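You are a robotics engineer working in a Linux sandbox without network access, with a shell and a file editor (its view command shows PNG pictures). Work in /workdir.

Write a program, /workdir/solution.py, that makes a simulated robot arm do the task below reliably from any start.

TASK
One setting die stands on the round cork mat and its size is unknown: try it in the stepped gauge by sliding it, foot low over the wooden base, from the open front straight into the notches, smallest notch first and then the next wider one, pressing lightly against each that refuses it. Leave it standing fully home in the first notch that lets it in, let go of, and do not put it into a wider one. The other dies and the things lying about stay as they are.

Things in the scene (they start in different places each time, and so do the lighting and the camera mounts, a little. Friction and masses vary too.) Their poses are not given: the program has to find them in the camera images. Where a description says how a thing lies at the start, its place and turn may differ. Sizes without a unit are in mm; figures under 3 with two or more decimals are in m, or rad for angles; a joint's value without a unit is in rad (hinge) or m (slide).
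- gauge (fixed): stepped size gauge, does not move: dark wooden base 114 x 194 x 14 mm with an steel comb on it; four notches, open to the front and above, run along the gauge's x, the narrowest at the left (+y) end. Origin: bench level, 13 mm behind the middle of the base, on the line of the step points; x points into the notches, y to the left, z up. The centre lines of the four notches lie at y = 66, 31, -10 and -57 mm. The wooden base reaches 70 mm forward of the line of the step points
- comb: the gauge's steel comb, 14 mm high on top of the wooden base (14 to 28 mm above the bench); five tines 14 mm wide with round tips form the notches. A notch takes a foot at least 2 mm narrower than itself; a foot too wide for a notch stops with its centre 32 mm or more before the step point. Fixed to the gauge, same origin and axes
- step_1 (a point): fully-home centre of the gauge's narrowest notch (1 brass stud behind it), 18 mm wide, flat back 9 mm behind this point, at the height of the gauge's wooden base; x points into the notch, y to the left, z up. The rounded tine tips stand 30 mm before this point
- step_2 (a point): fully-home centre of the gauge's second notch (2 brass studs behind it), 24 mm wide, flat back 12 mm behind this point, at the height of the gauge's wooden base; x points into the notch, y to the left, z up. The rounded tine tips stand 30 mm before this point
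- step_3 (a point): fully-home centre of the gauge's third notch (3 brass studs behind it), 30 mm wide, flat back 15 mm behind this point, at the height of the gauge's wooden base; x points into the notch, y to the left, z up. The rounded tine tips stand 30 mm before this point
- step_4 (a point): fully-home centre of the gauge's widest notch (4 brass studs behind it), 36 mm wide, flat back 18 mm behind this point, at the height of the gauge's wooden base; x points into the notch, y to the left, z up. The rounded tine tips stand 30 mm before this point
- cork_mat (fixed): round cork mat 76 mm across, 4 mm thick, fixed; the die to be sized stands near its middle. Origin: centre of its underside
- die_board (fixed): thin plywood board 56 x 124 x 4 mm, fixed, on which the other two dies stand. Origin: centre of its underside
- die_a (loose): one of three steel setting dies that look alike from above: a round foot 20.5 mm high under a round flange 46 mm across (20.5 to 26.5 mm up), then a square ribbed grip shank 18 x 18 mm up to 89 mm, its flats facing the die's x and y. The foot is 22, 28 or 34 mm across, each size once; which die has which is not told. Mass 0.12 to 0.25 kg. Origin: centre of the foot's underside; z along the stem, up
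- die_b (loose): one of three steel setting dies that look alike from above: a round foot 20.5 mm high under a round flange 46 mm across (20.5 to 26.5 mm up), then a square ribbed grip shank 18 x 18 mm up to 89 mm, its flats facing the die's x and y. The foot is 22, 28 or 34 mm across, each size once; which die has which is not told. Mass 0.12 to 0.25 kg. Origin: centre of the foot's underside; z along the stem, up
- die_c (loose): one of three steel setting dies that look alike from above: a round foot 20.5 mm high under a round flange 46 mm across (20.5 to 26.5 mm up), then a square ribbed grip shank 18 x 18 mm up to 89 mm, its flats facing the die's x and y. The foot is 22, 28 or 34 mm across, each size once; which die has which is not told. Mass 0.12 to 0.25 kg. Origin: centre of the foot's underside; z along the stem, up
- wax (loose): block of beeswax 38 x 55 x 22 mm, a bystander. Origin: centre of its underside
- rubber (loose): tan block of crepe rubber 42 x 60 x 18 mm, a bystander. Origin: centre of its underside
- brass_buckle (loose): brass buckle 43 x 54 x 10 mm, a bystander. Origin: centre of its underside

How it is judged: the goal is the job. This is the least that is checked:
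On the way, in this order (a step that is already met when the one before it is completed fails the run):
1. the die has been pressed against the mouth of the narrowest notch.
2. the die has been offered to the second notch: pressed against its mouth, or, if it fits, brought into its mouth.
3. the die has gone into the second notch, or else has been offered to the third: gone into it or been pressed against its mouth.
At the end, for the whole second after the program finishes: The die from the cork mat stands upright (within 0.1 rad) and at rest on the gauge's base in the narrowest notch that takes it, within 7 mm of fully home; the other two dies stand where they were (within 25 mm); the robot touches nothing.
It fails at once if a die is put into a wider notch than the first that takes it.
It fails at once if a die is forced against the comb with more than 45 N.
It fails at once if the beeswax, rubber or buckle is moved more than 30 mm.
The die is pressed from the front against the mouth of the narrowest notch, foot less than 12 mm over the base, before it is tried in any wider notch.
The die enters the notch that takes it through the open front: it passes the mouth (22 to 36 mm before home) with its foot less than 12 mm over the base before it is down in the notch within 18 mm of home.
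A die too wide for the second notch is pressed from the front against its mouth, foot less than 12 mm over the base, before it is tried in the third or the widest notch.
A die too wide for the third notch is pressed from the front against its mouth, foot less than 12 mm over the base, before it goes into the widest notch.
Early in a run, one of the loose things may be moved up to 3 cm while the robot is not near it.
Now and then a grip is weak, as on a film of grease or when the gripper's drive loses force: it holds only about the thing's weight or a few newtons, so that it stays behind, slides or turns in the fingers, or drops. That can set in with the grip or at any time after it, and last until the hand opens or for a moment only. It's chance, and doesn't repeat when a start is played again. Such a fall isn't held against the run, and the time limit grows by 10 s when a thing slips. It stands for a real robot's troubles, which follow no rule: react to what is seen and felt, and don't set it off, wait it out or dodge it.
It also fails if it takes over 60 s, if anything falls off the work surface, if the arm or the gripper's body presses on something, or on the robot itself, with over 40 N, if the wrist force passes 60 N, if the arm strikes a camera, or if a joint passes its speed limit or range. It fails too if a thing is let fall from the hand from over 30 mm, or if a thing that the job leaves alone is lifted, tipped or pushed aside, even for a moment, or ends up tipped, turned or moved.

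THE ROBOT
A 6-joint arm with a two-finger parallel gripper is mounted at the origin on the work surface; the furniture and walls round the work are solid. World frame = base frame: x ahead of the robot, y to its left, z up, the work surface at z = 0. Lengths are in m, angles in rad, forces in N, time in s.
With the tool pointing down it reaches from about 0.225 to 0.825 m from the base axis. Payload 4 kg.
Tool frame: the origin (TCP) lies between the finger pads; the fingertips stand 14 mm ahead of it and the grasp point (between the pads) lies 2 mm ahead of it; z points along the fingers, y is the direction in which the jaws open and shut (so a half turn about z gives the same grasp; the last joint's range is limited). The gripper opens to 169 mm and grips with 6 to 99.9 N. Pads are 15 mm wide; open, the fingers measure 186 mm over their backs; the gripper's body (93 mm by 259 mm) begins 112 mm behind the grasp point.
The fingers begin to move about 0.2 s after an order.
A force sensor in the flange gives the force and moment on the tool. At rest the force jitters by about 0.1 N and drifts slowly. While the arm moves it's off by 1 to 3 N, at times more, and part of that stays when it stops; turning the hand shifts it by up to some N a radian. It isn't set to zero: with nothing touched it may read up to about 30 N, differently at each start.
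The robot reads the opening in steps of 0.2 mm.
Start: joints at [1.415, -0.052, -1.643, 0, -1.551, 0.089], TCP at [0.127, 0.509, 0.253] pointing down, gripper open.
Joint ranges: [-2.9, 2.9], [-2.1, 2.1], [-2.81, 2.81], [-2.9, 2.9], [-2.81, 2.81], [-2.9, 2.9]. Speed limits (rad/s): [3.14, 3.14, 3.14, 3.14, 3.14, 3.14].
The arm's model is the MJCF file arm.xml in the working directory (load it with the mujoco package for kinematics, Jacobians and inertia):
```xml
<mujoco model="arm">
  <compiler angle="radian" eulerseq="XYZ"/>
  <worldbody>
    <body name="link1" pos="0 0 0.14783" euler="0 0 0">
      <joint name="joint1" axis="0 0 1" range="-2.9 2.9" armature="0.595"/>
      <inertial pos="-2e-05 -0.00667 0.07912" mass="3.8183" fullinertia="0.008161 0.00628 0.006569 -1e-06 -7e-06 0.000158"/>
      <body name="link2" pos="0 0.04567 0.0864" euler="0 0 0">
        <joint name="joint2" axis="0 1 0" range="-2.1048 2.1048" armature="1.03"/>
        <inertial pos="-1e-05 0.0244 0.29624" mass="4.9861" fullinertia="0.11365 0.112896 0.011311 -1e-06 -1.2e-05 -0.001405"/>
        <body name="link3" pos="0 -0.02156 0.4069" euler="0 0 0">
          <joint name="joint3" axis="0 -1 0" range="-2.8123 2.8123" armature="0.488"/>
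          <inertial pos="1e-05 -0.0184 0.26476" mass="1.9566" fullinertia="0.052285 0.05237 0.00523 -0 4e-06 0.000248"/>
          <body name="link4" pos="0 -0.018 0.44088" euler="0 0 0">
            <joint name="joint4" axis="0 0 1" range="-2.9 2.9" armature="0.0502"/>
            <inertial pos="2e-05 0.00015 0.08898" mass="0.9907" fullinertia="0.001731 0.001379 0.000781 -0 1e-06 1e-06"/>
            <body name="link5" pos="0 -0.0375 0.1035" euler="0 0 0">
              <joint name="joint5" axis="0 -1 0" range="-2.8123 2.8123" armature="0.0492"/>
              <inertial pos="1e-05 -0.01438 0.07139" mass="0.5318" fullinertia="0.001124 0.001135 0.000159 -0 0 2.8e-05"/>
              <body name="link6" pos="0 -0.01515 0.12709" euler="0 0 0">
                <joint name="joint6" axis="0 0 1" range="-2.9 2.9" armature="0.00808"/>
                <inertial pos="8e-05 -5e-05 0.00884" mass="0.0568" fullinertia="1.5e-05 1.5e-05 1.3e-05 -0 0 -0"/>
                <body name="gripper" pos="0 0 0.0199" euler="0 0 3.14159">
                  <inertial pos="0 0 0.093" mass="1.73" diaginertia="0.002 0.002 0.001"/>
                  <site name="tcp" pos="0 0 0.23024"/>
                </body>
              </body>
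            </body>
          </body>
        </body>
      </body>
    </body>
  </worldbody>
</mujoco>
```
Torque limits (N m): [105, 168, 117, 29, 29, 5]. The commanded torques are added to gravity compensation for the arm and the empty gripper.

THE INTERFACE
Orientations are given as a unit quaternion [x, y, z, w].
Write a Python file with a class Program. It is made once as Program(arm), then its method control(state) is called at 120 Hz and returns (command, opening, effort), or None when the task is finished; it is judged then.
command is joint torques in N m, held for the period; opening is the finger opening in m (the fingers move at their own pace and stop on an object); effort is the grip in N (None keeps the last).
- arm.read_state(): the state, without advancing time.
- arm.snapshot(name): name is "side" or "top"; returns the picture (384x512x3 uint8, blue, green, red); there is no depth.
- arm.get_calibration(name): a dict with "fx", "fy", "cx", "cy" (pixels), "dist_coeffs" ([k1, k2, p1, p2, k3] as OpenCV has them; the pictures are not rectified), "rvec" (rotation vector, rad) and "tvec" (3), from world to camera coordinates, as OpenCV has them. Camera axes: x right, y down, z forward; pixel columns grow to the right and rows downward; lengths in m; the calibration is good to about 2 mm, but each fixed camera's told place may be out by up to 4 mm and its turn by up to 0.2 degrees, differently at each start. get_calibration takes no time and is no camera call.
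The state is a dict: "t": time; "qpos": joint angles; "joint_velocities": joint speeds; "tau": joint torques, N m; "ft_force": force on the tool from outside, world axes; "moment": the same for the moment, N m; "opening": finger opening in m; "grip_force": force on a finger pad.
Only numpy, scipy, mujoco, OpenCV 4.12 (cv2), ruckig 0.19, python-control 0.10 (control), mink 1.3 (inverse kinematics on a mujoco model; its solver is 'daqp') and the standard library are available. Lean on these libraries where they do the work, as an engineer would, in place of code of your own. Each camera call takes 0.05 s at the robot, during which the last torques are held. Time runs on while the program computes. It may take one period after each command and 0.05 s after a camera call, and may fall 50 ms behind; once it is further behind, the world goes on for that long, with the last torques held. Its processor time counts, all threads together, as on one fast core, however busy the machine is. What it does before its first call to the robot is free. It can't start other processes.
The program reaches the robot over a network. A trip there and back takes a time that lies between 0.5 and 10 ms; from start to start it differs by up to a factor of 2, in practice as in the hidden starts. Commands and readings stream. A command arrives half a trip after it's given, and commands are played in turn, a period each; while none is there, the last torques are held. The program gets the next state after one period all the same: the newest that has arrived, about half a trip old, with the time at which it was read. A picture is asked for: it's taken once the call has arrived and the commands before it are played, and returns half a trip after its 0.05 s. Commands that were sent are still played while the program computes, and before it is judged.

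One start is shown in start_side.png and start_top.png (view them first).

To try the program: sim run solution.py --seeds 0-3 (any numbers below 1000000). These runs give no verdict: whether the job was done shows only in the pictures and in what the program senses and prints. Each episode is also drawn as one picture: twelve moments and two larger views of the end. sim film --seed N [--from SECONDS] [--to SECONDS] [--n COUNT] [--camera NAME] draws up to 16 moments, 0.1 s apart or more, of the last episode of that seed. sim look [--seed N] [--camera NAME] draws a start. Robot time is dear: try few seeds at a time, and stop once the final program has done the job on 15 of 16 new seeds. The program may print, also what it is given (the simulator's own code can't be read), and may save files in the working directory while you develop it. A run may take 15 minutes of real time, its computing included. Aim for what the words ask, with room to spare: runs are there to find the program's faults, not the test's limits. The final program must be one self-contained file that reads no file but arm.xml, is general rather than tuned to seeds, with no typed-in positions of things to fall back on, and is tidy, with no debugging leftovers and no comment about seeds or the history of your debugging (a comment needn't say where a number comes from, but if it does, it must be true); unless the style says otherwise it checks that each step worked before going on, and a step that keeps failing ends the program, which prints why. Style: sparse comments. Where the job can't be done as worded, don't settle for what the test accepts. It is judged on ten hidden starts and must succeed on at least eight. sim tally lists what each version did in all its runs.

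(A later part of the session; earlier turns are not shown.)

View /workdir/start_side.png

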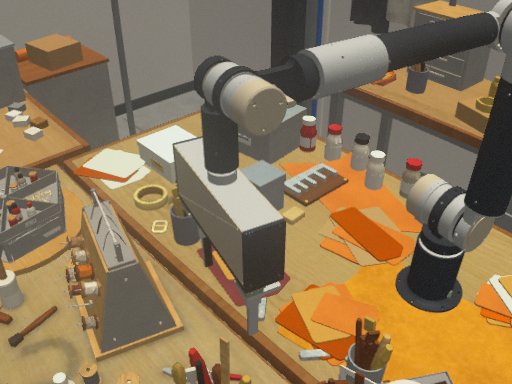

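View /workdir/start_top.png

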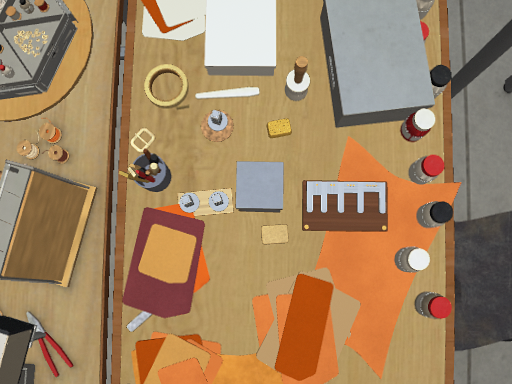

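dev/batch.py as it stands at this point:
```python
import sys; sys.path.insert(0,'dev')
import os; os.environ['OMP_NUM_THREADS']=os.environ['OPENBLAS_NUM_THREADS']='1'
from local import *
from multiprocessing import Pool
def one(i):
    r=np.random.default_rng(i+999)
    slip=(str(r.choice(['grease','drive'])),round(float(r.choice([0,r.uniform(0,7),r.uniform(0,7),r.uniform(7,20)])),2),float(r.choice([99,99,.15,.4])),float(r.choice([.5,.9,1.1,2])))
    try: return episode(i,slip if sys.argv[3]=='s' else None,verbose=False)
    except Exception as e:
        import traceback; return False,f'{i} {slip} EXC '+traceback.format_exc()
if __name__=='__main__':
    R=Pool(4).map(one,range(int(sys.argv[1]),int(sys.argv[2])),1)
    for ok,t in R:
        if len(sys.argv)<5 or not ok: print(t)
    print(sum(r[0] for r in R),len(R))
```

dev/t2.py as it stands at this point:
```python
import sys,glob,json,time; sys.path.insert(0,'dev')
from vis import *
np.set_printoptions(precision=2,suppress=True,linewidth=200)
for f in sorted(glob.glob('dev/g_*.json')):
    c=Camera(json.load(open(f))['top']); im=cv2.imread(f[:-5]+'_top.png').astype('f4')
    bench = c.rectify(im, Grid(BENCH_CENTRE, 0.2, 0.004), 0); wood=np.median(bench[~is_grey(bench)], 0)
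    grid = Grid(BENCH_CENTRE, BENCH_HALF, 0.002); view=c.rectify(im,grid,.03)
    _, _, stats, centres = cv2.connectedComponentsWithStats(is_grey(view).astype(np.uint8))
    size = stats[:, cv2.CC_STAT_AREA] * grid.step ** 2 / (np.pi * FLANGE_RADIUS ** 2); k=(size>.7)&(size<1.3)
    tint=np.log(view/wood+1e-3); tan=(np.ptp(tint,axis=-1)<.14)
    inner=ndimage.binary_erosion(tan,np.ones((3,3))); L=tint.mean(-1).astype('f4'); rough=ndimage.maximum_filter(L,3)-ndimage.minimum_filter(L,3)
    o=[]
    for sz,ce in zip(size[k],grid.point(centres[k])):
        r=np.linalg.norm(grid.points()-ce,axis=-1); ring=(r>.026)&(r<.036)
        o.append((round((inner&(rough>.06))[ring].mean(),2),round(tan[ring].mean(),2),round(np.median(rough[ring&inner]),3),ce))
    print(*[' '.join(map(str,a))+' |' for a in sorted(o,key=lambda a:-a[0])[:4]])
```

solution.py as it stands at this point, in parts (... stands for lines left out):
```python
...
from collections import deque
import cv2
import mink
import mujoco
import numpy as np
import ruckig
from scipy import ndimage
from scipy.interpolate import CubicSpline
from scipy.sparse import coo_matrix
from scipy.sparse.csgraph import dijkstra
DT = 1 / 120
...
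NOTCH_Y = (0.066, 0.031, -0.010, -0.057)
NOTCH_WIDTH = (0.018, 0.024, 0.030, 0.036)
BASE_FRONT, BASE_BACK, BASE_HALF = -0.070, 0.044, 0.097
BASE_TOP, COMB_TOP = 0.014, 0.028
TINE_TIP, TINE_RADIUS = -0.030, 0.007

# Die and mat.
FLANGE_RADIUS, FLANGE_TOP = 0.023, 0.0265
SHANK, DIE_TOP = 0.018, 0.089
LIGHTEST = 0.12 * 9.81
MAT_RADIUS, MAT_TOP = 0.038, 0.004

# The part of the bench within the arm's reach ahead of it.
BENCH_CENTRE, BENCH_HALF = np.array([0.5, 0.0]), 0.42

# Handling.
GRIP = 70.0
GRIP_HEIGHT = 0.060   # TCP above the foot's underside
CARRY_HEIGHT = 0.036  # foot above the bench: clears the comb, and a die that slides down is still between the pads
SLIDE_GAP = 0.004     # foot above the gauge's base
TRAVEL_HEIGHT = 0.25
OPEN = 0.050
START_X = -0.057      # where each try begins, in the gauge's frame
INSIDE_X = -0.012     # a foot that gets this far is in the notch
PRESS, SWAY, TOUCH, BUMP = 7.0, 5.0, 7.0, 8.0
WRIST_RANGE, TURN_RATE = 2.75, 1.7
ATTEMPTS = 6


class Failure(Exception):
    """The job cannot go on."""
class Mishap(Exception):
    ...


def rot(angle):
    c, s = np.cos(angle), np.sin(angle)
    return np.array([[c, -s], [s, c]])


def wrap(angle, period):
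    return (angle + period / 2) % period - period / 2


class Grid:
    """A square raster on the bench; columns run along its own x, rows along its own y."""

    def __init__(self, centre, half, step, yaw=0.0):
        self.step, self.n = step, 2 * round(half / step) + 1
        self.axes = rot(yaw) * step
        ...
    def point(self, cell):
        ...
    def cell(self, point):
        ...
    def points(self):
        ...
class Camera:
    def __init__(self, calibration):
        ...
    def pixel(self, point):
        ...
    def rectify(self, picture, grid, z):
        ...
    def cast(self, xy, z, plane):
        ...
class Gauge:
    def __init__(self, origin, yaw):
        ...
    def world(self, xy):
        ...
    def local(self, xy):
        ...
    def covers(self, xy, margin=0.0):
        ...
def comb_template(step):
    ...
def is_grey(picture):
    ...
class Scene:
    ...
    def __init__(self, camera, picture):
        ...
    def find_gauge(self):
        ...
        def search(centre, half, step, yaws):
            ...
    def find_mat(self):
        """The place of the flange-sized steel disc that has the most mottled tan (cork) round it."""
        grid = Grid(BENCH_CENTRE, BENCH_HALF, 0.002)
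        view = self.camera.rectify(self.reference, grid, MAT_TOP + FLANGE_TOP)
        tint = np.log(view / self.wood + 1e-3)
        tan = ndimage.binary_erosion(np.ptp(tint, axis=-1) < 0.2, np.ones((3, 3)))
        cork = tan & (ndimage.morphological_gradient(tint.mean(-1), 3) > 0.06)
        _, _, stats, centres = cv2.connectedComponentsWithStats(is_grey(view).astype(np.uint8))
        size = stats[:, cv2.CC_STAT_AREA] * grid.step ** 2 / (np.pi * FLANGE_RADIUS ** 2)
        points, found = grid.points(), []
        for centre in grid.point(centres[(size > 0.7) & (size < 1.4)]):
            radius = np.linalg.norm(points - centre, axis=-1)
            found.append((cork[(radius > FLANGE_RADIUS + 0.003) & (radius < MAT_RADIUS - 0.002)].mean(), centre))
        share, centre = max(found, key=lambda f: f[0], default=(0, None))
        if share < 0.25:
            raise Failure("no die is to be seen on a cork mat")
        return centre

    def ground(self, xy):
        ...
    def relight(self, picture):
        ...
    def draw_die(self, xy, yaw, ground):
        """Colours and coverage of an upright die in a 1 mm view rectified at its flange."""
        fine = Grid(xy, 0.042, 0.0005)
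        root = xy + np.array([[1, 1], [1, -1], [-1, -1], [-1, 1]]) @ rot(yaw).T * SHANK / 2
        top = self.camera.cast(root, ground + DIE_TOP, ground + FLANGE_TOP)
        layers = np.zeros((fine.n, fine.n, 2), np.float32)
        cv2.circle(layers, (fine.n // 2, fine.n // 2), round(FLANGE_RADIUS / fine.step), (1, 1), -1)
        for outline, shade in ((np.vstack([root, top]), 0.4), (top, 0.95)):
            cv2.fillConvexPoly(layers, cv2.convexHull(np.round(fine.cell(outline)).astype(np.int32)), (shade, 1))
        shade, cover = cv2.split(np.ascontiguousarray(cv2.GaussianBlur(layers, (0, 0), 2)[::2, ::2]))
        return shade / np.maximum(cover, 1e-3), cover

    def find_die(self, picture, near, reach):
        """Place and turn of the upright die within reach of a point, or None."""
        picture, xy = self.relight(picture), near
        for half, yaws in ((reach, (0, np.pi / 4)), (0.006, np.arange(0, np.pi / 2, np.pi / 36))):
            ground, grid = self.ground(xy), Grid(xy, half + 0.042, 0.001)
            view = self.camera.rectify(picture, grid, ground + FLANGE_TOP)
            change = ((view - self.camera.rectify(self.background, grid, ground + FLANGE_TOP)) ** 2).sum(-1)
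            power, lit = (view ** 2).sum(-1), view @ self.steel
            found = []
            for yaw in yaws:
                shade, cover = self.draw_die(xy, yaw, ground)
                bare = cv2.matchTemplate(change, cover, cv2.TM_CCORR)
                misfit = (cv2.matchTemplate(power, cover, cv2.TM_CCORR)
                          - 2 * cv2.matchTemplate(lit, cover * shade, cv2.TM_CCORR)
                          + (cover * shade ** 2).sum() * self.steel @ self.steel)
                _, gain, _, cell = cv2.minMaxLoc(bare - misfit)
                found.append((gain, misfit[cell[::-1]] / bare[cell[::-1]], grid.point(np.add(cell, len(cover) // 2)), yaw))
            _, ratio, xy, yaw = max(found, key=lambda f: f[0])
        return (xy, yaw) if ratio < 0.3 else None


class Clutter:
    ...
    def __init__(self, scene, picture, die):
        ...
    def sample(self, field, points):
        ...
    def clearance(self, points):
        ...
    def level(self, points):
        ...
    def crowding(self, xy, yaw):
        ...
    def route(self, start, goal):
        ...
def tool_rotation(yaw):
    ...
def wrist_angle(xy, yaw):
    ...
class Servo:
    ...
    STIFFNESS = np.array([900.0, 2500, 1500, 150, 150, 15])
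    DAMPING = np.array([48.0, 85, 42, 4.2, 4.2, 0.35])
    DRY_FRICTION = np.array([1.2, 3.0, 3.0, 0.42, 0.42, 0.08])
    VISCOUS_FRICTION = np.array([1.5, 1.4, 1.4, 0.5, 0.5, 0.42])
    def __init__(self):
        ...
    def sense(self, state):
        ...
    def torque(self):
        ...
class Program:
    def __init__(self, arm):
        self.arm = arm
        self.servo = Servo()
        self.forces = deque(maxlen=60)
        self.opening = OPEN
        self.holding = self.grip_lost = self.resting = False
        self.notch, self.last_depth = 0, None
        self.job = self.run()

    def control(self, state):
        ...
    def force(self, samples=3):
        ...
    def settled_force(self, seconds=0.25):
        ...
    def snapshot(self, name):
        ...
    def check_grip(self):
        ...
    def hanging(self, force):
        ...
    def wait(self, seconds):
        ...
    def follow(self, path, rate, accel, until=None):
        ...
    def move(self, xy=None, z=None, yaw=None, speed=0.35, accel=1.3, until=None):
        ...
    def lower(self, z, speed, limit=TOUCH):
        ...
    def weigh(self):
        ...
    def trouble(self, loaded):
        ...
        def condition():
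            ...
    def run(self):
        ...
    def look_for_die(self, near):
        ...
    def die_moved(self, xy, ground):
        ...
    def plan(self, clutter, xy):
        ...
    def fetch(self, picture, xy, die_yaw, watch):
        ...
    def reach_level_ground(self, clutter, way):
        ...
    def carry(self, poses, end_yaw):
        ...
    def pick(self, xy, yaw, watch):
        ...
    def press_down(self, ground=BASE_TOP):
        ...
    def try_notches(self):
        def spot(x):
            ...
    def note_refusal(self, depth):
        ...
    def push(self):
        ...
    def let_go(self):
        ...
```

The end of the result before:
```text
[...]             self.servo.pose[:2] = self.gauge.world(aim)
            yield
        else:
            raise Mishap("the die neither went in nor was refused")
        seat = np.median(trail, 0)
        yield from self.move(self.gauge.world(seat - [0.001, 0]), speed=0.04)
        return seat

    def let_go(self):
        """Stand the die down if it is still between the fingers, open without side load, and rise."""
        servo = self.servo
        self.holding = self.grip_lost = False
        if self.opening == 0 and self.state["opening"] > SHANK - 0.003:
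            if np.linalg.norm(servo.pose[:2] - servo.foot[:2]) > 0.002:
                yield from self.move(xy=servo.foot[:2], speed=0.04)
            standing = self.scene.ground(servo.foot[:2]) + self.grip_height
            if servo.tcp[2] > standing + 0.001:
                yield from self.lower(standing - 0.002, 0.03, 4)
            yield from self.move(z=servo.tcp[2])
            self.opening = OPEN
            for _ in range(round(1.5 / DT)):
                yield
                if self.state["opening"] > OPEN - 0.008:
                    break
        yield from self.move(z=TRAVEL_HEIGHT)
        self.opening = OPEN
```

```bash
cd /workdir; python - <<'E'
s=open('solution.py').read()
def rep(a,b):
    global s
    assert s.count(a)==1,a
    s=s.replace(a,b)
rep('''def wrap(angle, period):
    return (angle + period / 2) % period - period / 2


''','')
rep("LIGHTEST = 0.12 * 9.81","LEAST_WEIGHT = 0.12 * 9.81"); rep("LIGHTEST)","LEAST_WEIGHT)")
rep("GRIP = 70.0\n","")
rep("PRESS, SWAY, TOUCH, BUMP = 7.0, 5.0, 7.0, 8.0","GRIP, PRESS, SWAY, TOUCH, BUMP = 70.0, 7.0, 5.0, 7.0, 8.0  # N")
rep("SLIDE_GAP = 0.004     # foot above the gauge's base","SLIDE_GAP = 0.004     # lift commanded after touching the gauge's base")
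rep('''                found.append((gain, misfit[cell[::-1]] / bare[cell[::-1]], grid.point(np.add(cell, len(cover) // 2)), yaw))
''','''                centre = grid.point(np.add(cell, len(cover) // 2))
                found.append((gain, misfit[cell[::-1]] / max(bare[cell[::-1]], 1.0), centre, yaw))
''')
rep("Colours and coverage","Shade and coverage")
rep('''        self.holding = self.grip_lost = self.resting = False
''','''        self.holding = self.grip_lost = self.bumped = self.resting = False
        self.state = self.scene = self.gauge = self.side_view = None
        self.grip_yaw = self.grip_height = self.empty = self.weight = None
''')
open('solution.py','w').write(s)
E
awk 'length>120' solution.py; python dev/batch.py 0 12 s q; sed -n '/^class Servo/,/# Motion/p' solution.py; sim run solution.py --seeds 100-103
```

```text
12 12
class Servo:
    """Tracks a pose (x, y, z, yaw) by joint PD with feedforward. With no integral term it yields in contact."""

    # Damping is bounded by the bare motors' inertia, as the gears have play.
    STIFFNESS = np.array([900.0, 2500, 1500, 150, 150, 15])
    DAMPING = np.array([48.0, 85, 42, 4.2, 4.2, 0.35])
    DRY_FRICTION = np.array([1.2, 3.0, 3.0, 0.42, 0.42, 0.08])
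    VISCOUS_FRICTION = np.array([1.5, 1.4, 1.4, 0.5, 0.5, 0.42])

    def __init__(self):
        self.model = mujoco.MjModel.from_xml_path("arm.xml")
        self.model.opt.gravity[:] = 0
        self.data = mujoco.MjData(self.model)
        self.goal = mink.Configuration(self.model)
        self.task = mink.FrameTask("tcp", "site", position_cost=1.0, orientation_cost=1.0)
        self.limits = [mink.ConfigurationLimit(self.model, min_distance_from_limits=0.04)]
        self.speed = np.zeros(6)
        self.pose = None

    def sense(self, state):
        data = self.data
        data.qpos[:], data.qvel[:] = state["qpos"], state["joint_velocities"]
        mujoco.mj_forward(self.model, data)
        axes = data.site_xmat[0].reshape(3, 3)
        self.tcp = data.site_xpos[0].copy()
        self.foot = self.tcp + GRIP_HEIGHT * axes[:, 2]
        if self.pose is None:
            self.pose = np.r_[self.tcp, np.arctan2(axes[1, 1], axes[0, 1])]
            self.tilt = (mink.SO3.from_matrix(axes.copy()) @ tool_rotation(self.pose[3]).inverse()).log()
            self.goal.update(data.qpos)

    def torque(self):
        self.tilt *= 0.97
        rotation = mink.SO3.exp(self.tilt) @ tool_rotation(self.pose[3])
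        self.task.set_target(mink.SE3.from_rotation_and_translation(rotation, self.pose[:3]))
        speed = mink.solve_ik(self.goal, [self.task], DT, "daqp", 1e-9, limits=self.limits)
        self.goal.integrate_inplace(speed, DT)
        accel, self.speed = np.clip((speed - self.speed) / DT, -10, 10), speed
        error = self.goal.q - 1.5 * DT * speed - self.data.qpos
        inertial = np.zeros(6)
        mujoco.mj_mulM(self.model, self.data, inertial, accel)
        friction = self.DRY_FRICTION * np.tanh((speed + 4 * error) / 0.01) + self.VISCOUS_FRICTION * speed
        feedback = self.STIFFNESS * error + self.DAMPING * (speed - self.data.qvel)
        return feedback + inertial + friction + self.data.qfrc_bias


class Program:
    def __init__(self, arm):
        self.arm = arm
        self.servo = Servo()
        self.forces = deque(maxlen=60)
        self.opening = OPEN
        self.holding = self.grip_lost = self.bumped = self.resting = False
        self.state = self.scene = self.gauge = self.side_view = None
        self.grip_yaw = self.grip_height = self.empty = self.weight = None
        self.notch, self.last_depth = 0, None
        self.job = self.run()

    def control(self, state):
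        self.state = state
        self.servo.sense(state)
        self.forces.append(np.array(state["ft_force"]))
        loose = abs(state["opening"] - SHANK) > 0.003 or state["grip_force"] < 0.4 * GRIP
        self.grip_lost = self.holding and (self.grip_lost or loose)
        try:
            next(self.job)
        except StopIteration:
            return None
        except Failure as why:
            print(f"Stopped: {why}.")
            return None
        return np.zeros(6) if self.resting else self.servo.torque(), self.opening, GRIP

    # Sensing

    def force(self, samples=3):
        return np.mean(list(self.forces)[-samples:], 0)

    def settled_force(self, seconds=0.25):
        yield from self.wait(seconds)
        return self.force(round(0.7 * seconds / DT))

    def snapshot(self, name):
        """Joint friction holds the arm while no new torques come."""
        self.resting = True
        yield
        self.resting = False
        return self.arm.snapshot(name)

    def check_grip(self):
        if self.grip_lost:
            raise Mishap("the grip gave way")

    def hanging(self, force):
        return self.empty - force[2] > 0.5 * self.weight

    # Motion
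seed 100: ran (32.26 s, 0.17 s of it while the program computed)
  peaks (forces smoothed over 0.04 s; joint_speed as a share of its limit): {'wrist_N': 8.02, 'joint_speed': 0.54}
  printed:
    16.9 s: notch 1 refuses the die 36.7 mm before home.
    22.9 s: notch 2 refuses the die 31.9 mm before home.
    27.8 s: notch 3 takes the die.
    The die stands 0.7 mm from home in notch 3.
seed 101: ran (36.68 s, 0.16 s of it while the program computed)
  peaks (forces smoothed over 0.04 s; joint_speed as a share of its limit): {'wrist_N': 8.22, 'joint_speed': 0.54}
  printed:
    17.2 s: notch 1 refuses the die 40.9 mm before home.
    22.0 s: notch 2 refuses the die 37.6 mm before home.
    27.2 s: notch 3 refuses the die 32.5 mm before home.
    32.1 s: notch 4 takes the die.
    The die stands 0.7 mm from home in notch 4.
seed 102: ran (42.19 s, 0.17 s of it while the program computed)
  peaks (forces smoothed over 0.04 s; joint_speed as a share of its limit): {'wrist_N': 8.88, 'joint_speed': 0.54}
  printed:
    8.8 s: the grip gave way; taking the die afresh.
    28.4 s: notch 1 refuses the die 41.1 mm before home.
    33.2 s: notch 2 refuses the die 36.5 mm before home.
    37.9 s: notch 3 takes the die.
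    The die stands 0.9 mm from home in notch 3.
seed 103: ran (36.5 s, 0.15 s of it while the program computed)
  peaks (forces smoothed over 0.04 s; joint_speed as a share of its limit): {'wrist_N': 8.6, 'joint_speed': 0.57}
  printed:
    17.6 s: notch 1 refuses the die 42.6 mm before home.
    22.3 s: notch 2 refuses the die 39.6 mm before home.
    27.3 s: notch 3 refuses the die 34.8 mm before home.
    32.0 s: notch 4 takes the die.
    The die stands 0.7 mm from home in notch 4.
seed 100 drawn, picture: /workdir/pics/film_35_100.png
seed 101 drawn, picture: /workdir/pics/film_35_101.png
seed 102 drawn, picture: /workdir/pics/film_35_102.png
seed 103 drawn, picture: /workdir/pics/film_35_103.png
4 run
```

View /workdir/pics/film_35_102.png

```bash
cd /workdir; sim run solution.py --seeds 104-109
```

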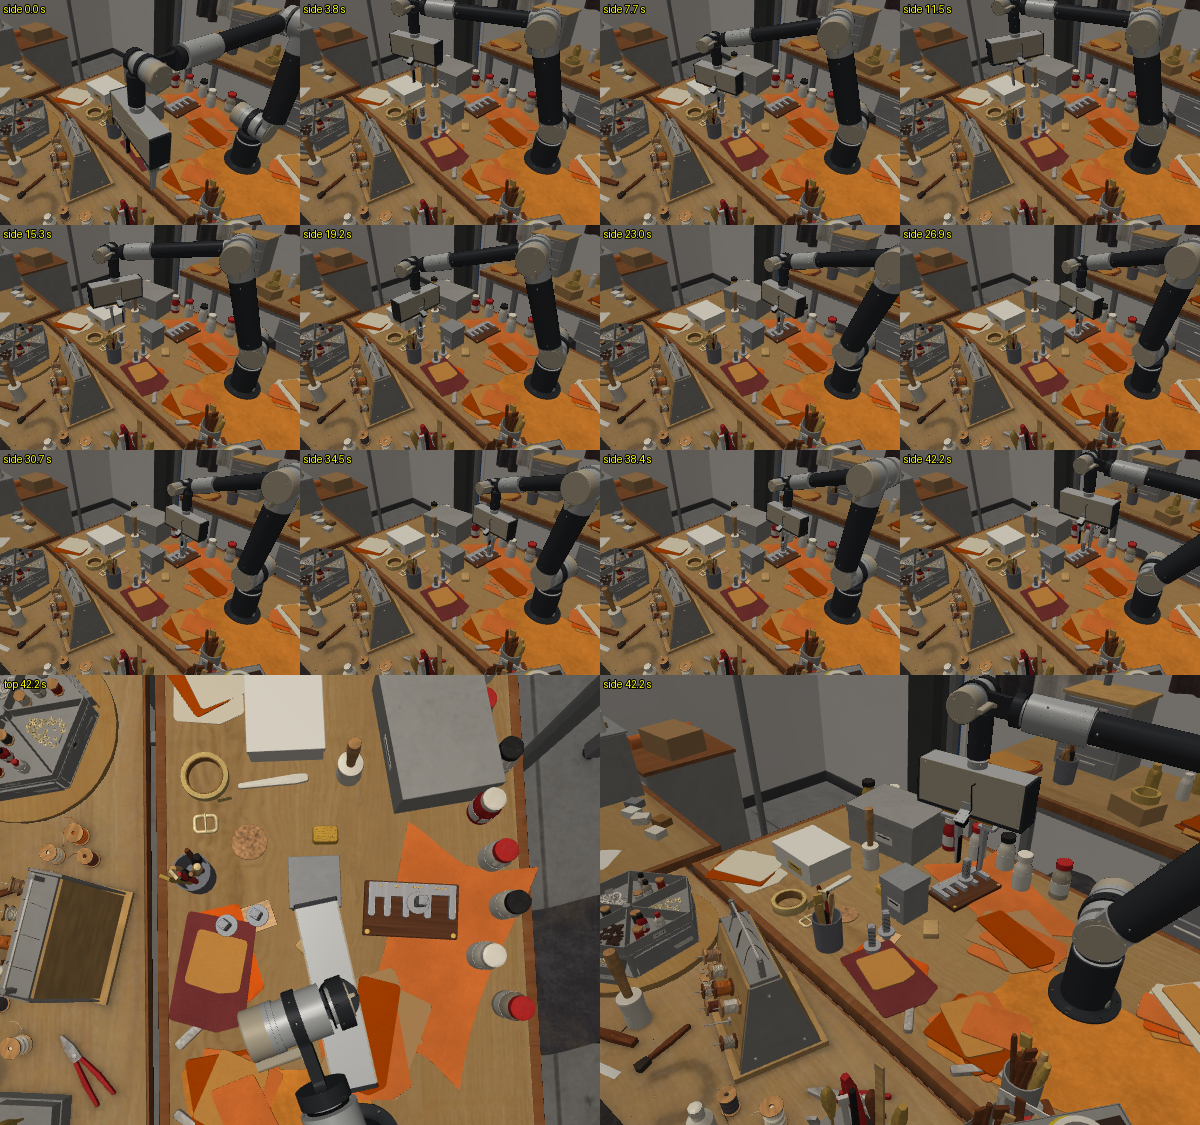

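```text
seed 104: ran (32.77 s, 0.16 s of it while the program computed)
  peaks (forces smoothed over 0.04 s; joint_speed as a share of its limit): {'wrist_N': 8.32, 'joint_speed': 0.46}
  printed:
    18.0 s: notch 1 refuses the die 33.1 mm before home.
    23.3 s: notch 2 refuses the die 28.3 mm before home.
    28.3 s: notch 3 takes the die.
    The die stands 0.7 mm from home in notch 3.
seed 105: ran (37.13 s, 0.17 s of it while the program computed)
  peaks (forces smoothed over 0.04 s; joint_speed as a share of its limit): {'wrist_N': 8.43, 'joint_speed': 0.55}
  printed:
    18.2 s: notch 1 refuses the die 43.3 mm before home.
    22.9 s: notch 2 refuses the die 39.9 mm before home.
    27.9 s: notch 3 refuses the die 34.9 mm before home.
    32.6 s: notch 4 takes the die.
    The die stands 1.2 mm from home in notch 4.
seed 106: ran (36.69 s, 0.17 s of it while the program computed)
  peaks (forces smoothed over 0.04 s; joint_speed as a share of its limit): {'wrist_N': 7.93, 'joint_speed': 0.55}
  printed:
    17.1 s: notch 1 refuses the die 39.9 mm before home.
    22.0 s: notch 2 refuses the die 36.7 mm before home.
    27.2 s: notch 3 refuses the die 31.7 mm before home.
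    32.1 s: notch 4 takes the die.
    The die stands 1.2 mm from home in notch 4.
seed 107: ran (37.71 s, 0.17 s of it while the program computed)
  peaks (forces smoothed over 0.04 s; joint_speed as a share of its limit): {'wrist_N': 8.06, 'joint_speed': 0.55}
  printed:
    17.9 s: notch 1 refuses the die 38.4 mm before home.
    22.9 s: notch 2 refuses the die 35.2 mm before home.
    28.2 s: notch 3 refuses the die 30.2 mm before home.
    33.2 s: notch 4 takes the die.
    The die stands 1.7 mm from home in notch 4.
seed 108: ran (25.94 s, 0.16 s of it while the program computed)
  peaks (forces smoothed over 0.04 s; joint_speed as a share of its limit): {'wrist_N': 7.76, 'joint_speed': 0.46}
  printed:
    16.8 s: notch 1 refuses the die 32.6 mm before home.
    21.5 s: notch 2 takes the die.
    The die stands 0.7 mm from home in notch 2.
seed 109: ran (31.54 s, 0.14 s of it while the program computed)
  peaks (forces smoothed over 0.04 s; joint_speed as a share of its limit): {'wrist_N': 8.91, 'joint_speed': 0.54}
  printed:
    17.4 s: notch 1 refuses the die 38.9 mm before home.
    22.4 s: notch 2 refuses the die 34.3 mm before home.
    27.1 s: notch 3 takes the die.
    The die stands 0.4 mm from home in notch 3.
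seed 104 drawn, picture: /workdir/pics/film_41_104.png
seed 105 drawn, picture: /workdir/pics/film_41_105.png
seed 106 drawn, picture: /workdir/pics/film_41_106.png
seed 107 drawn, picture: /workdir/pics/film_41_107.png
seed 108 drawn, picture: /workdir/pics/film_41_108.png
seed 109 drawn, picture: /workdir/pics/film_41_109.png
6 run
```

```bash
cd /workdir; sim run solution.py --seeds 110-115; sim tally; python - <<'E'
import subprocess,glob,cv2,numpy as np
tiles=[]
for s in range(100,116):
    f=subprocess.run(['sim','look','--seed',str(s),'--camera','top'],capture_output=True,text=True).stdout.split()[-1]
    a=cv2.imread(f); b=cv2.imread(glob.glob(f'pics/film_*_{s}.png')[0])[675:1125,:600]; a=cv2.resize(a,(600,450),interpolation=cv2.INTER_CUBIC)
    t=np.hstack([x[105:325,150:490] for x in(a,b)]).copy(); cv2.putText(t,str(s),(3,16),0,.6,(255,255,255),2); tiles.append(t)
for k in (0,1): cv2.imwrite(f'dev/e{k}.png',cv2.resize(np.vstack([np.hstack(tiles[k*8+i*2:k*8+i*2+2]) for i in range(4)]),None,fx=1.45,fy=1.45,interpolation=cv2.INTER_CUBIC))
E
```

View /workdir/dev/e0.png

View /workdir/dev/e1.png

```text
seed 110: ran (28.07 s, 0.17 s of it while the program computed)
  peaks (forces smoothed over 0.04 s; joint_speed as a share of its limit): {'wrist_N': 8.15, 'joint_speed': 0.54}
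  printed:
    17.6 s: notch 1 refuses the die 24.8 mm before home.
    23.6 s: notch 2 takes the die.
    The die stands 2.1 mm from home in notch 2.
seed 111: ran (32.43 s, 0.17 s of it while the program computed)
  peaks (forces smoothed over 0.04 s; joint_speed as a share of its limit): {'wrist_N': 8.21, 'joint_speed': 0.54}
  printed:
    18.1 s: notch 1 refuses the die 35.7 mm before home.
    23.2 s: notch 2 refuses the die 30.9 mm before home.
    28.1 s: notch 3 takes the die.
    The die stands 1.1 mm from home in notch 3.
seed 112: ran (36.75 s, 0.16 s of it while the program computed)
  peaks (forces smoothed over 0.04 s; joint_speed as a share of its limit): {'wrist_N': 8.26, 'joint_speed': 0.57}
  printed:
    17.8 s: notch 1 refuses the die 42.6 mm before home.
    22.4 s: notch 2 refuses the die 39.5 mm before home.
    27.4 s: notch 3 refuses the die 34.7 mm before home.
    32.4 s: notch 4 takes the die.
    The die stands 1.2 mm from home in notch 4.
seed 113: ran (31.44 s, 0.16 s of it while the program computed)
  peaks (forces smoothed over 0.04 s; joint_speed as a share of its limit): {'wrist_N': 8.45, 'joint_speed': 0.54}
  printed:
    17.5 s: notch 1 refuses the die 39.2 mm before home.
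    22.4 s: notch 2 refuses the die 34.5 mm before home.
    27.1 s: notch 3 takes the die.
    The die stands 1.0 mm from home in notch 3.
seed 114: ran (38.48 s, 0.13 s of it while the program computed)
  peaks (forces smoothed over 0.04 s; joint_speed as a share of its limit): {'wrist_N': 8.13, 'joint_speed': 0.57}
  printed:
    18.5 s: notch 1 refuses the die 36.8 mm before home.
    23.5 s: notch 2 refuses the die 33.6 mm before home.
    29.0 s: notch 3 refuses the die 28.8 mm before home.
    34.0 s: notch 4 takes the die.
    The die stands 0.9 mm from home in notch 4.
seed 115: ran (27.44 s, 0.15 s of it while the program computed)
  peaks (forces smoothed over 0.04 s; joint_speed as a share of its limit): {'wrist_N': 8.76, 'joint_speed': 0.56}
  printed:
    18.3 s: notch 1 refuses the die 29.7 mm before home.
    23.0 s: notch 2 takes the die.
    The die stands 1.5 mm from home in notch 2.
seed 110 drawn, picture: /workdir/pics/film_47_110.png
seed 111 drawn, picture: /workdir/pics/film_47_111.png
seed 112 drawn, picture: /workdir/pics/film_47_112.png
seed 113 drawn, picture: /workdir/pics/film_47_113.png
seed 114 drawn, picture: /workdir/pics/film_47_114.png
seed 115 drawn, picture: /workdir/pics/film_47_115.png
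6 run
version 1, dev/grab.py: 6 runs, on seeds 0-5; peak wrist force 1 N, highest fall 0 mm, largest shift of a thing to be left alone 0 mm
version 2, dev/probe.py: 1 runs, on seeds 0; peak wrist force 3 N, highest fall 0 mm, largest shift of a thing to be left alone 0 mm
version 3, dev/grab.py: 12 runs, on seeds 6-17; peak wrist force 1 N, highest fall 0 mm, largest shift of a thing to be left alone 0 mm
version 4, dev/run.py: 1 runs, on seeds 0; peak wrist force 19 N, highest fall 7 mm, largest shift of a thing to be left alone 0 mm
version 5, dev/run.py: 5 runs, on seeds 0-4; peak wrist force 8 N, highest fall 0 mm, largest shift of a thing to be left alone 0 mm
version 6, dev/run.py: 6 runs, on seeds 5-10; peak wrist force 13 N, highest fall 0 mm, largest shift of a thing to be left alone 0 mm
version 7, solution.py as it stands: 16 runs, on seeds 100-115; peak wrist force 9 N, highest fall 0 mm, largest shift of a thing to be left alone 0 mm
```

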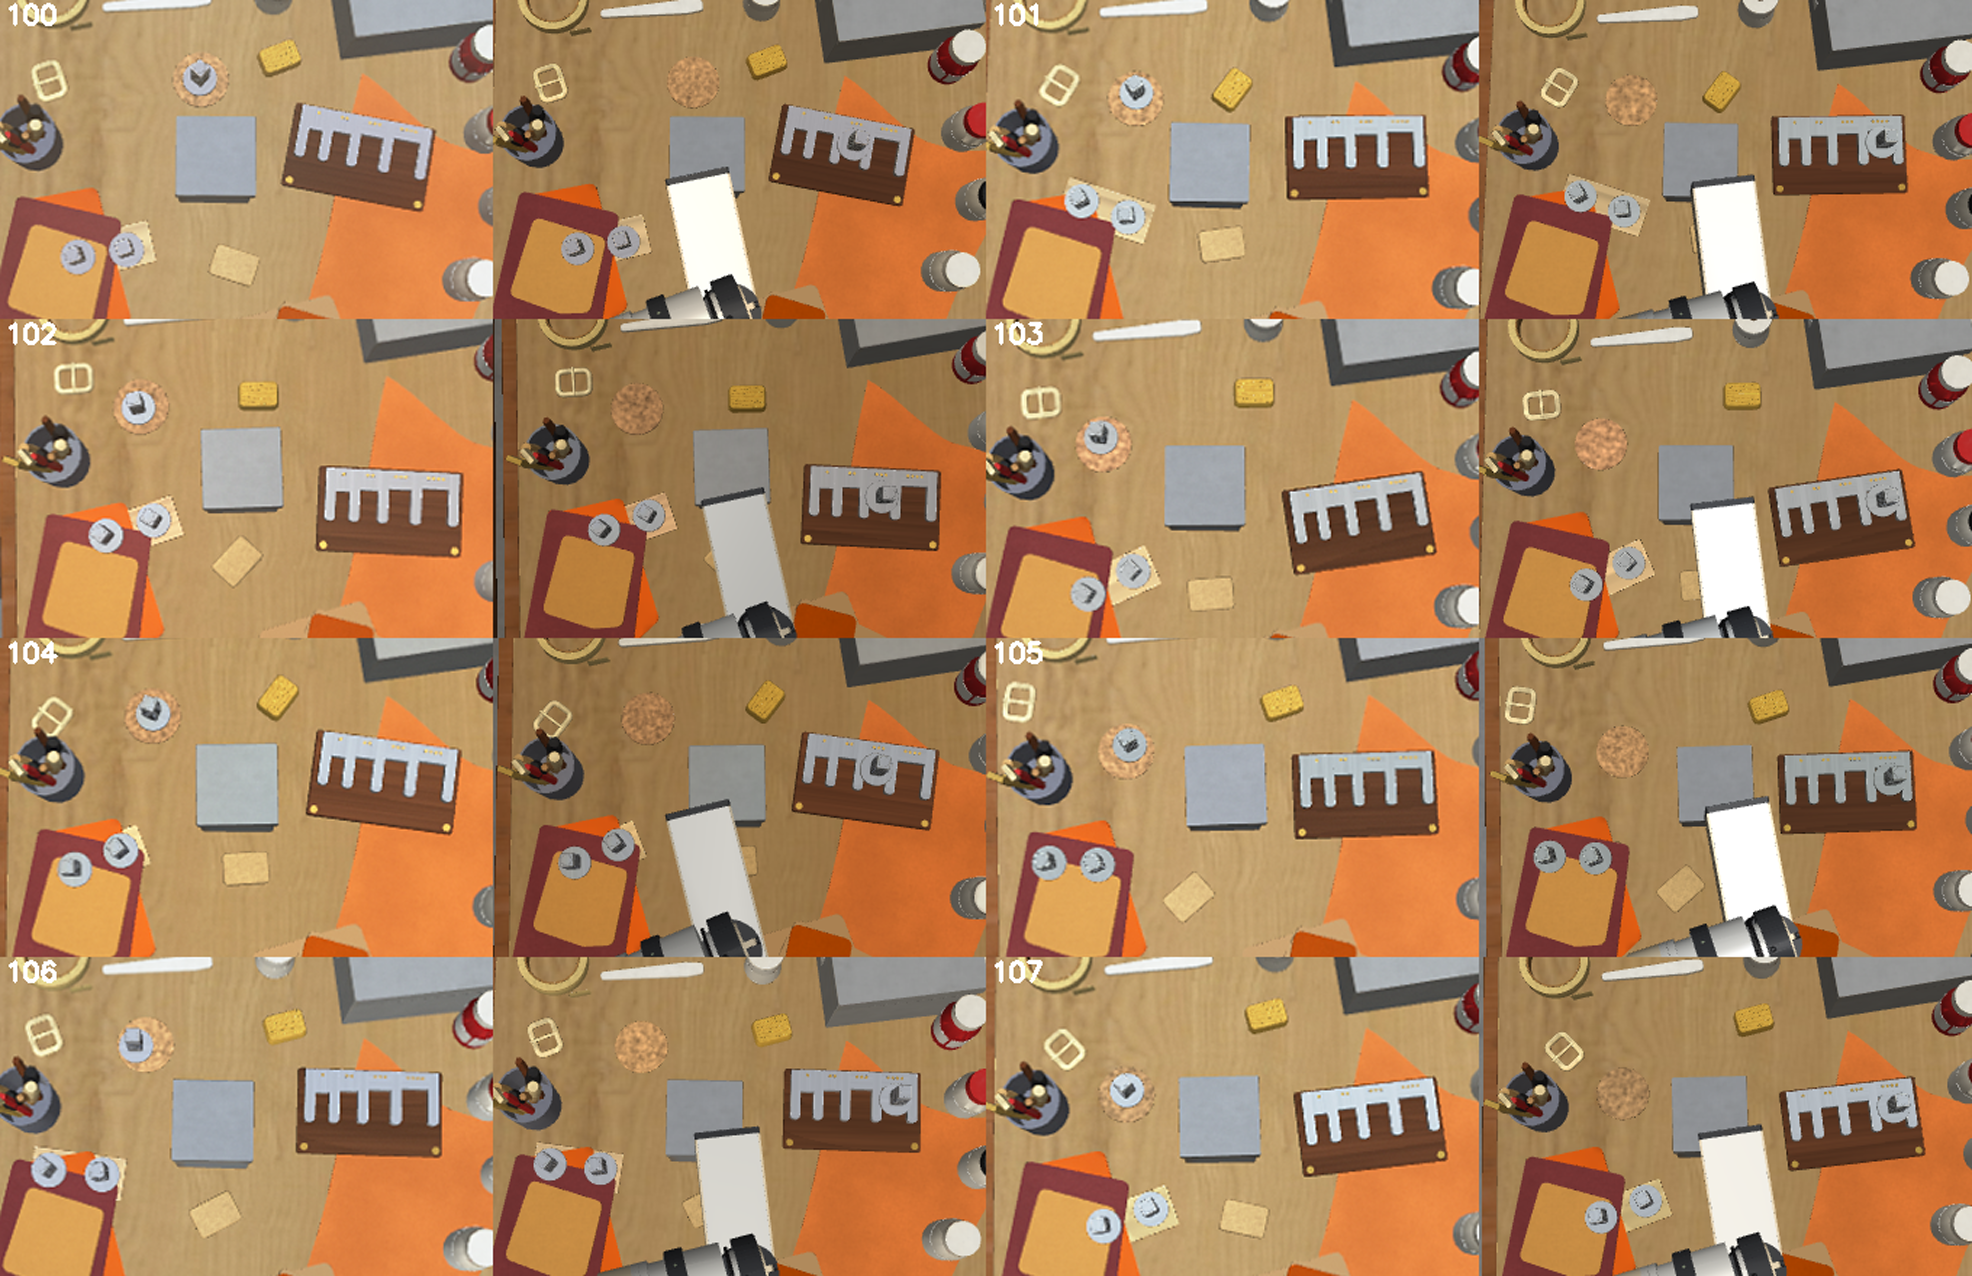

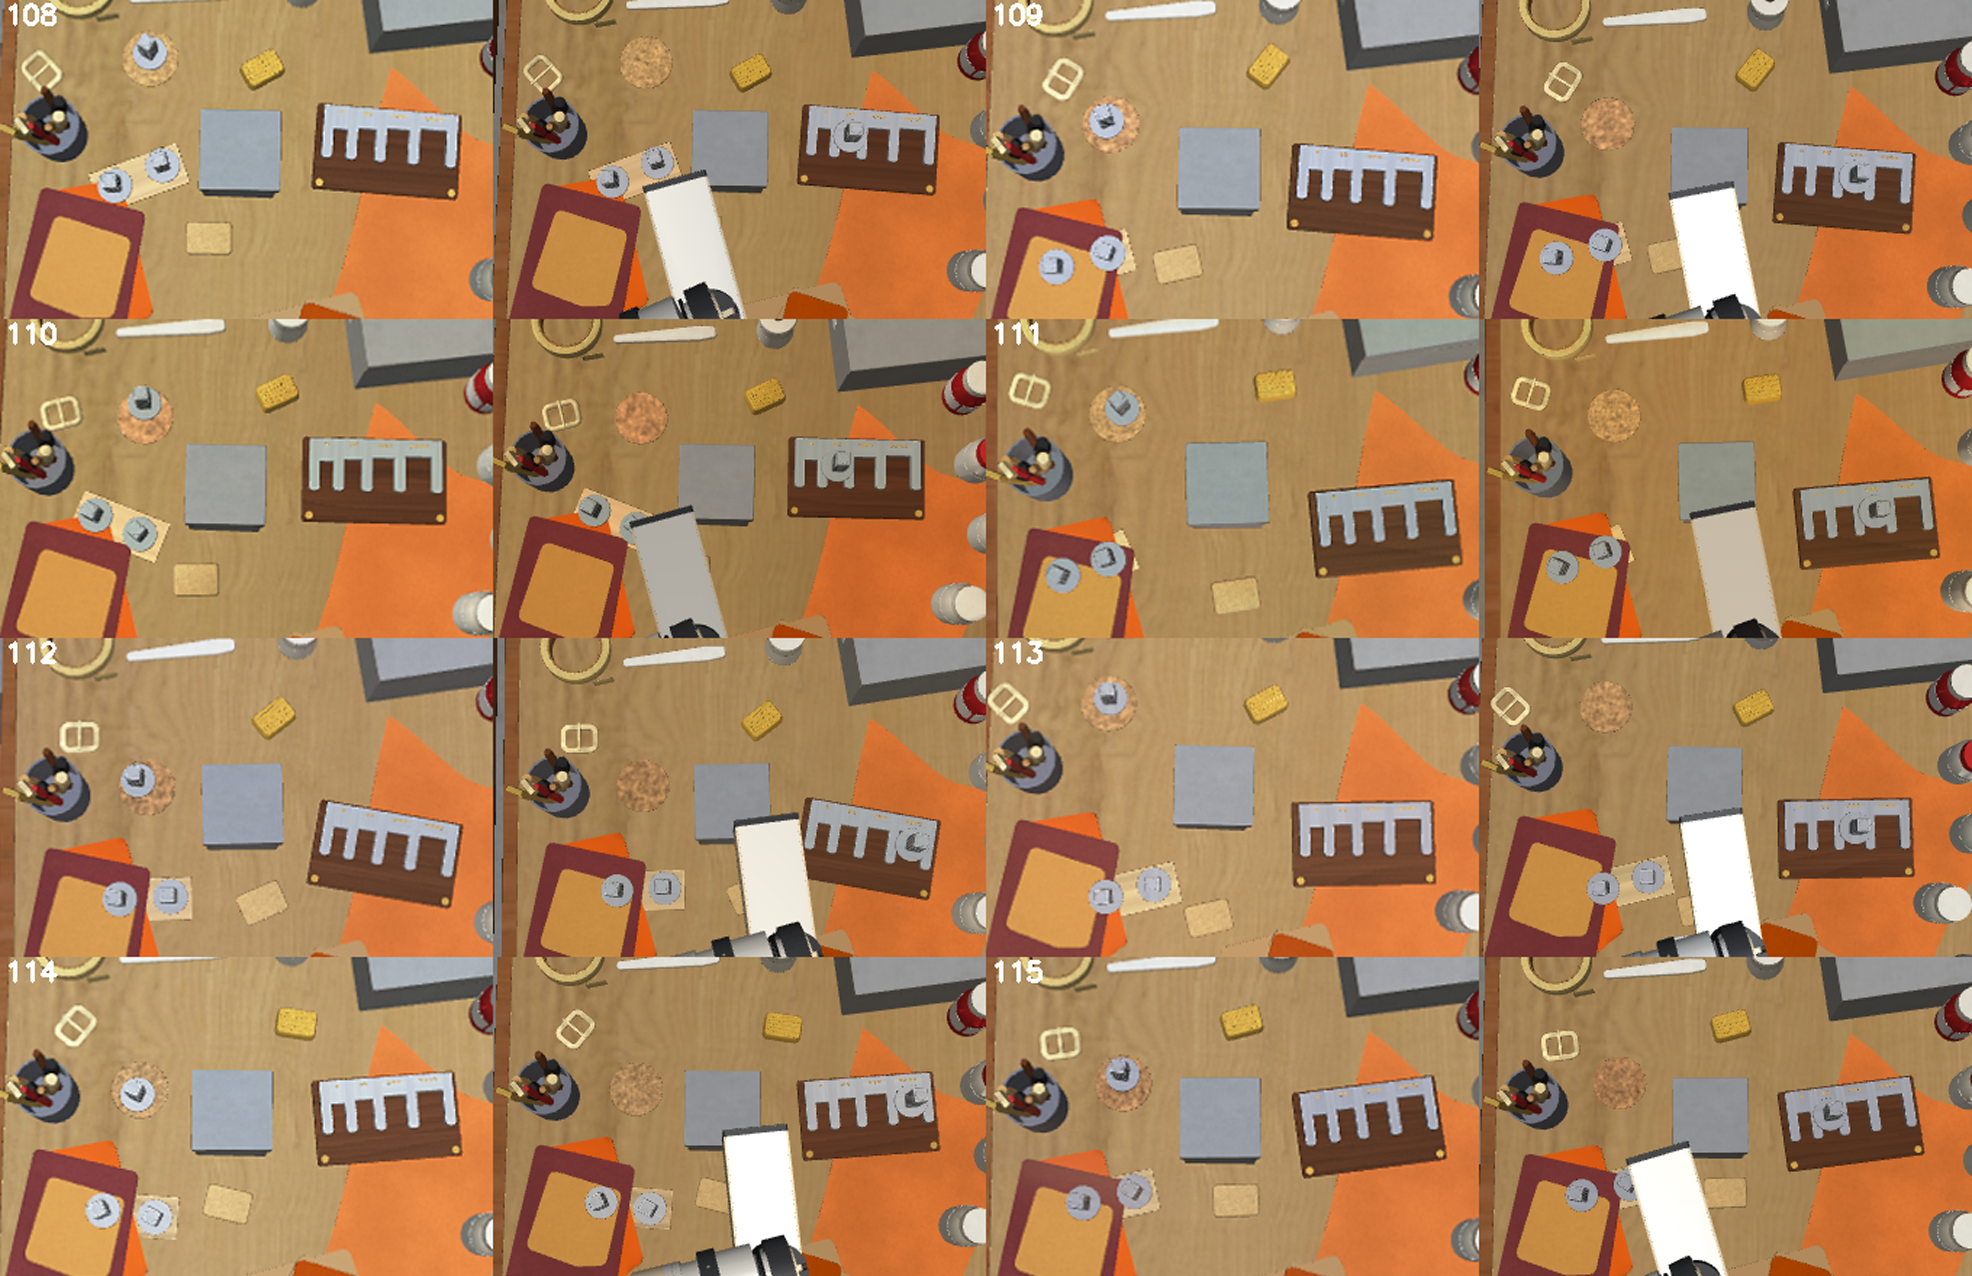

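```bash
cd /workdir; cat > dev/t4.py <<'E'
import sys,subprocess,json,glob,os; sys.path.insert(0,'.')
import numpy as np, cv2
src=open('solution.py').read().replace("        return (xy, yaw) if ratio","        self.ratio=ratio\n        return (xy, yaw) if ratio").replace("        share, centre = max(","        self.sh=sorted(f[0] for f in found)[::-1][:2]\n        share, centre = max("); ns={}; exec(src,ns)
f0=sorted(glob.glob('dev/g_*.json'))[0]; cam=ns['Camera'](json.load(open(f0))['top']); ref=cv2.imread(f0[:-5]+'_top.png',0)
sift=cv2.SIFT_create(); k0,d0=sift.detectAndCompute(ref,None); R=[]
for s in [111]+list(range(200,260)):
    f=subprocess.run(['sim','look','--seed',str(s),'--camera','top'],capture_output=True,text=True).stdout.split()[-1]; im=cv2.imread(f); os.remove(f)
    k,d=sift.detectAndCompute(im,None); m=cv2.BFMatcher(crossCheck=True).match(d,d0)
    A=cv2.estimateAffine2D(np.float32([k[x.queryIdx].pt for x in m]),np.float32([k0[x.trainIdx].pt for x in m]))[0]
    im=cv2.warpAffine(im,A,(512,384),flags=cv2.INTER_LANCZOS4,borderMode=cv2.BORDER_REPLICATE)
    try:
        sc=ns['Scene'](cam,im); r=sc.find_die(im,sc.mat,.045); cl=ns['Clutter'](sc,im,sc.mat); w=cl.route(sc.mat,sc.gauge.world([-.057,.066]))
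        R.append((s,sc.ratio,*sc.sh,cl.clearance(w),w[:,0].max(),w[:,0].min(),sc.mat[0]))
    except Exception as e: print(s,repr(e))
R=np.array(R); np.set_printoptions(precision=3,suppress=True); print(R[0],R.min(0),R.max(0),sep='\n'); print(R[np.argsort(-R[:,1])[:4]]); print(R[np.argsort(R[:,2]-R[:,3])[:4]])
E
python dev/t4.py
```

```text
[111.      0.172   0.81    0.198   0.044   0.63    0.415   0.63 ]
[111.      0.063   0.578   0.035   0.042   0.598   0.356   0.535]
[259.      0.19    0.949   0.498   0.05    0.678   0.513   0.674]
[[231.      0.19    0.659   0.133   0.043   0.641   0.462   0.641]
 [229.      0.183   0.889   0.211   0.045   0.628   0.498   0.627]
 [234.      0.181   0.822   0.12    0.048   0.62    0.49    0.608]
 [111.      0.172   0.81    0.198   0.044   0.63    0.415   0.63 ]]
[[206.      0.132   0.609   0.498   0.044   0.62    0.497   0.604]
 [238.      0.099   0.674   0.462   0.045   0.663   0.444   0.663]
 [221.      0.097   0.697   0.431   0.044   0.656   0.446   0.656]
 [213.      0.094   0.626   0.246   0.048   0.633   0.473   0.625]]
```

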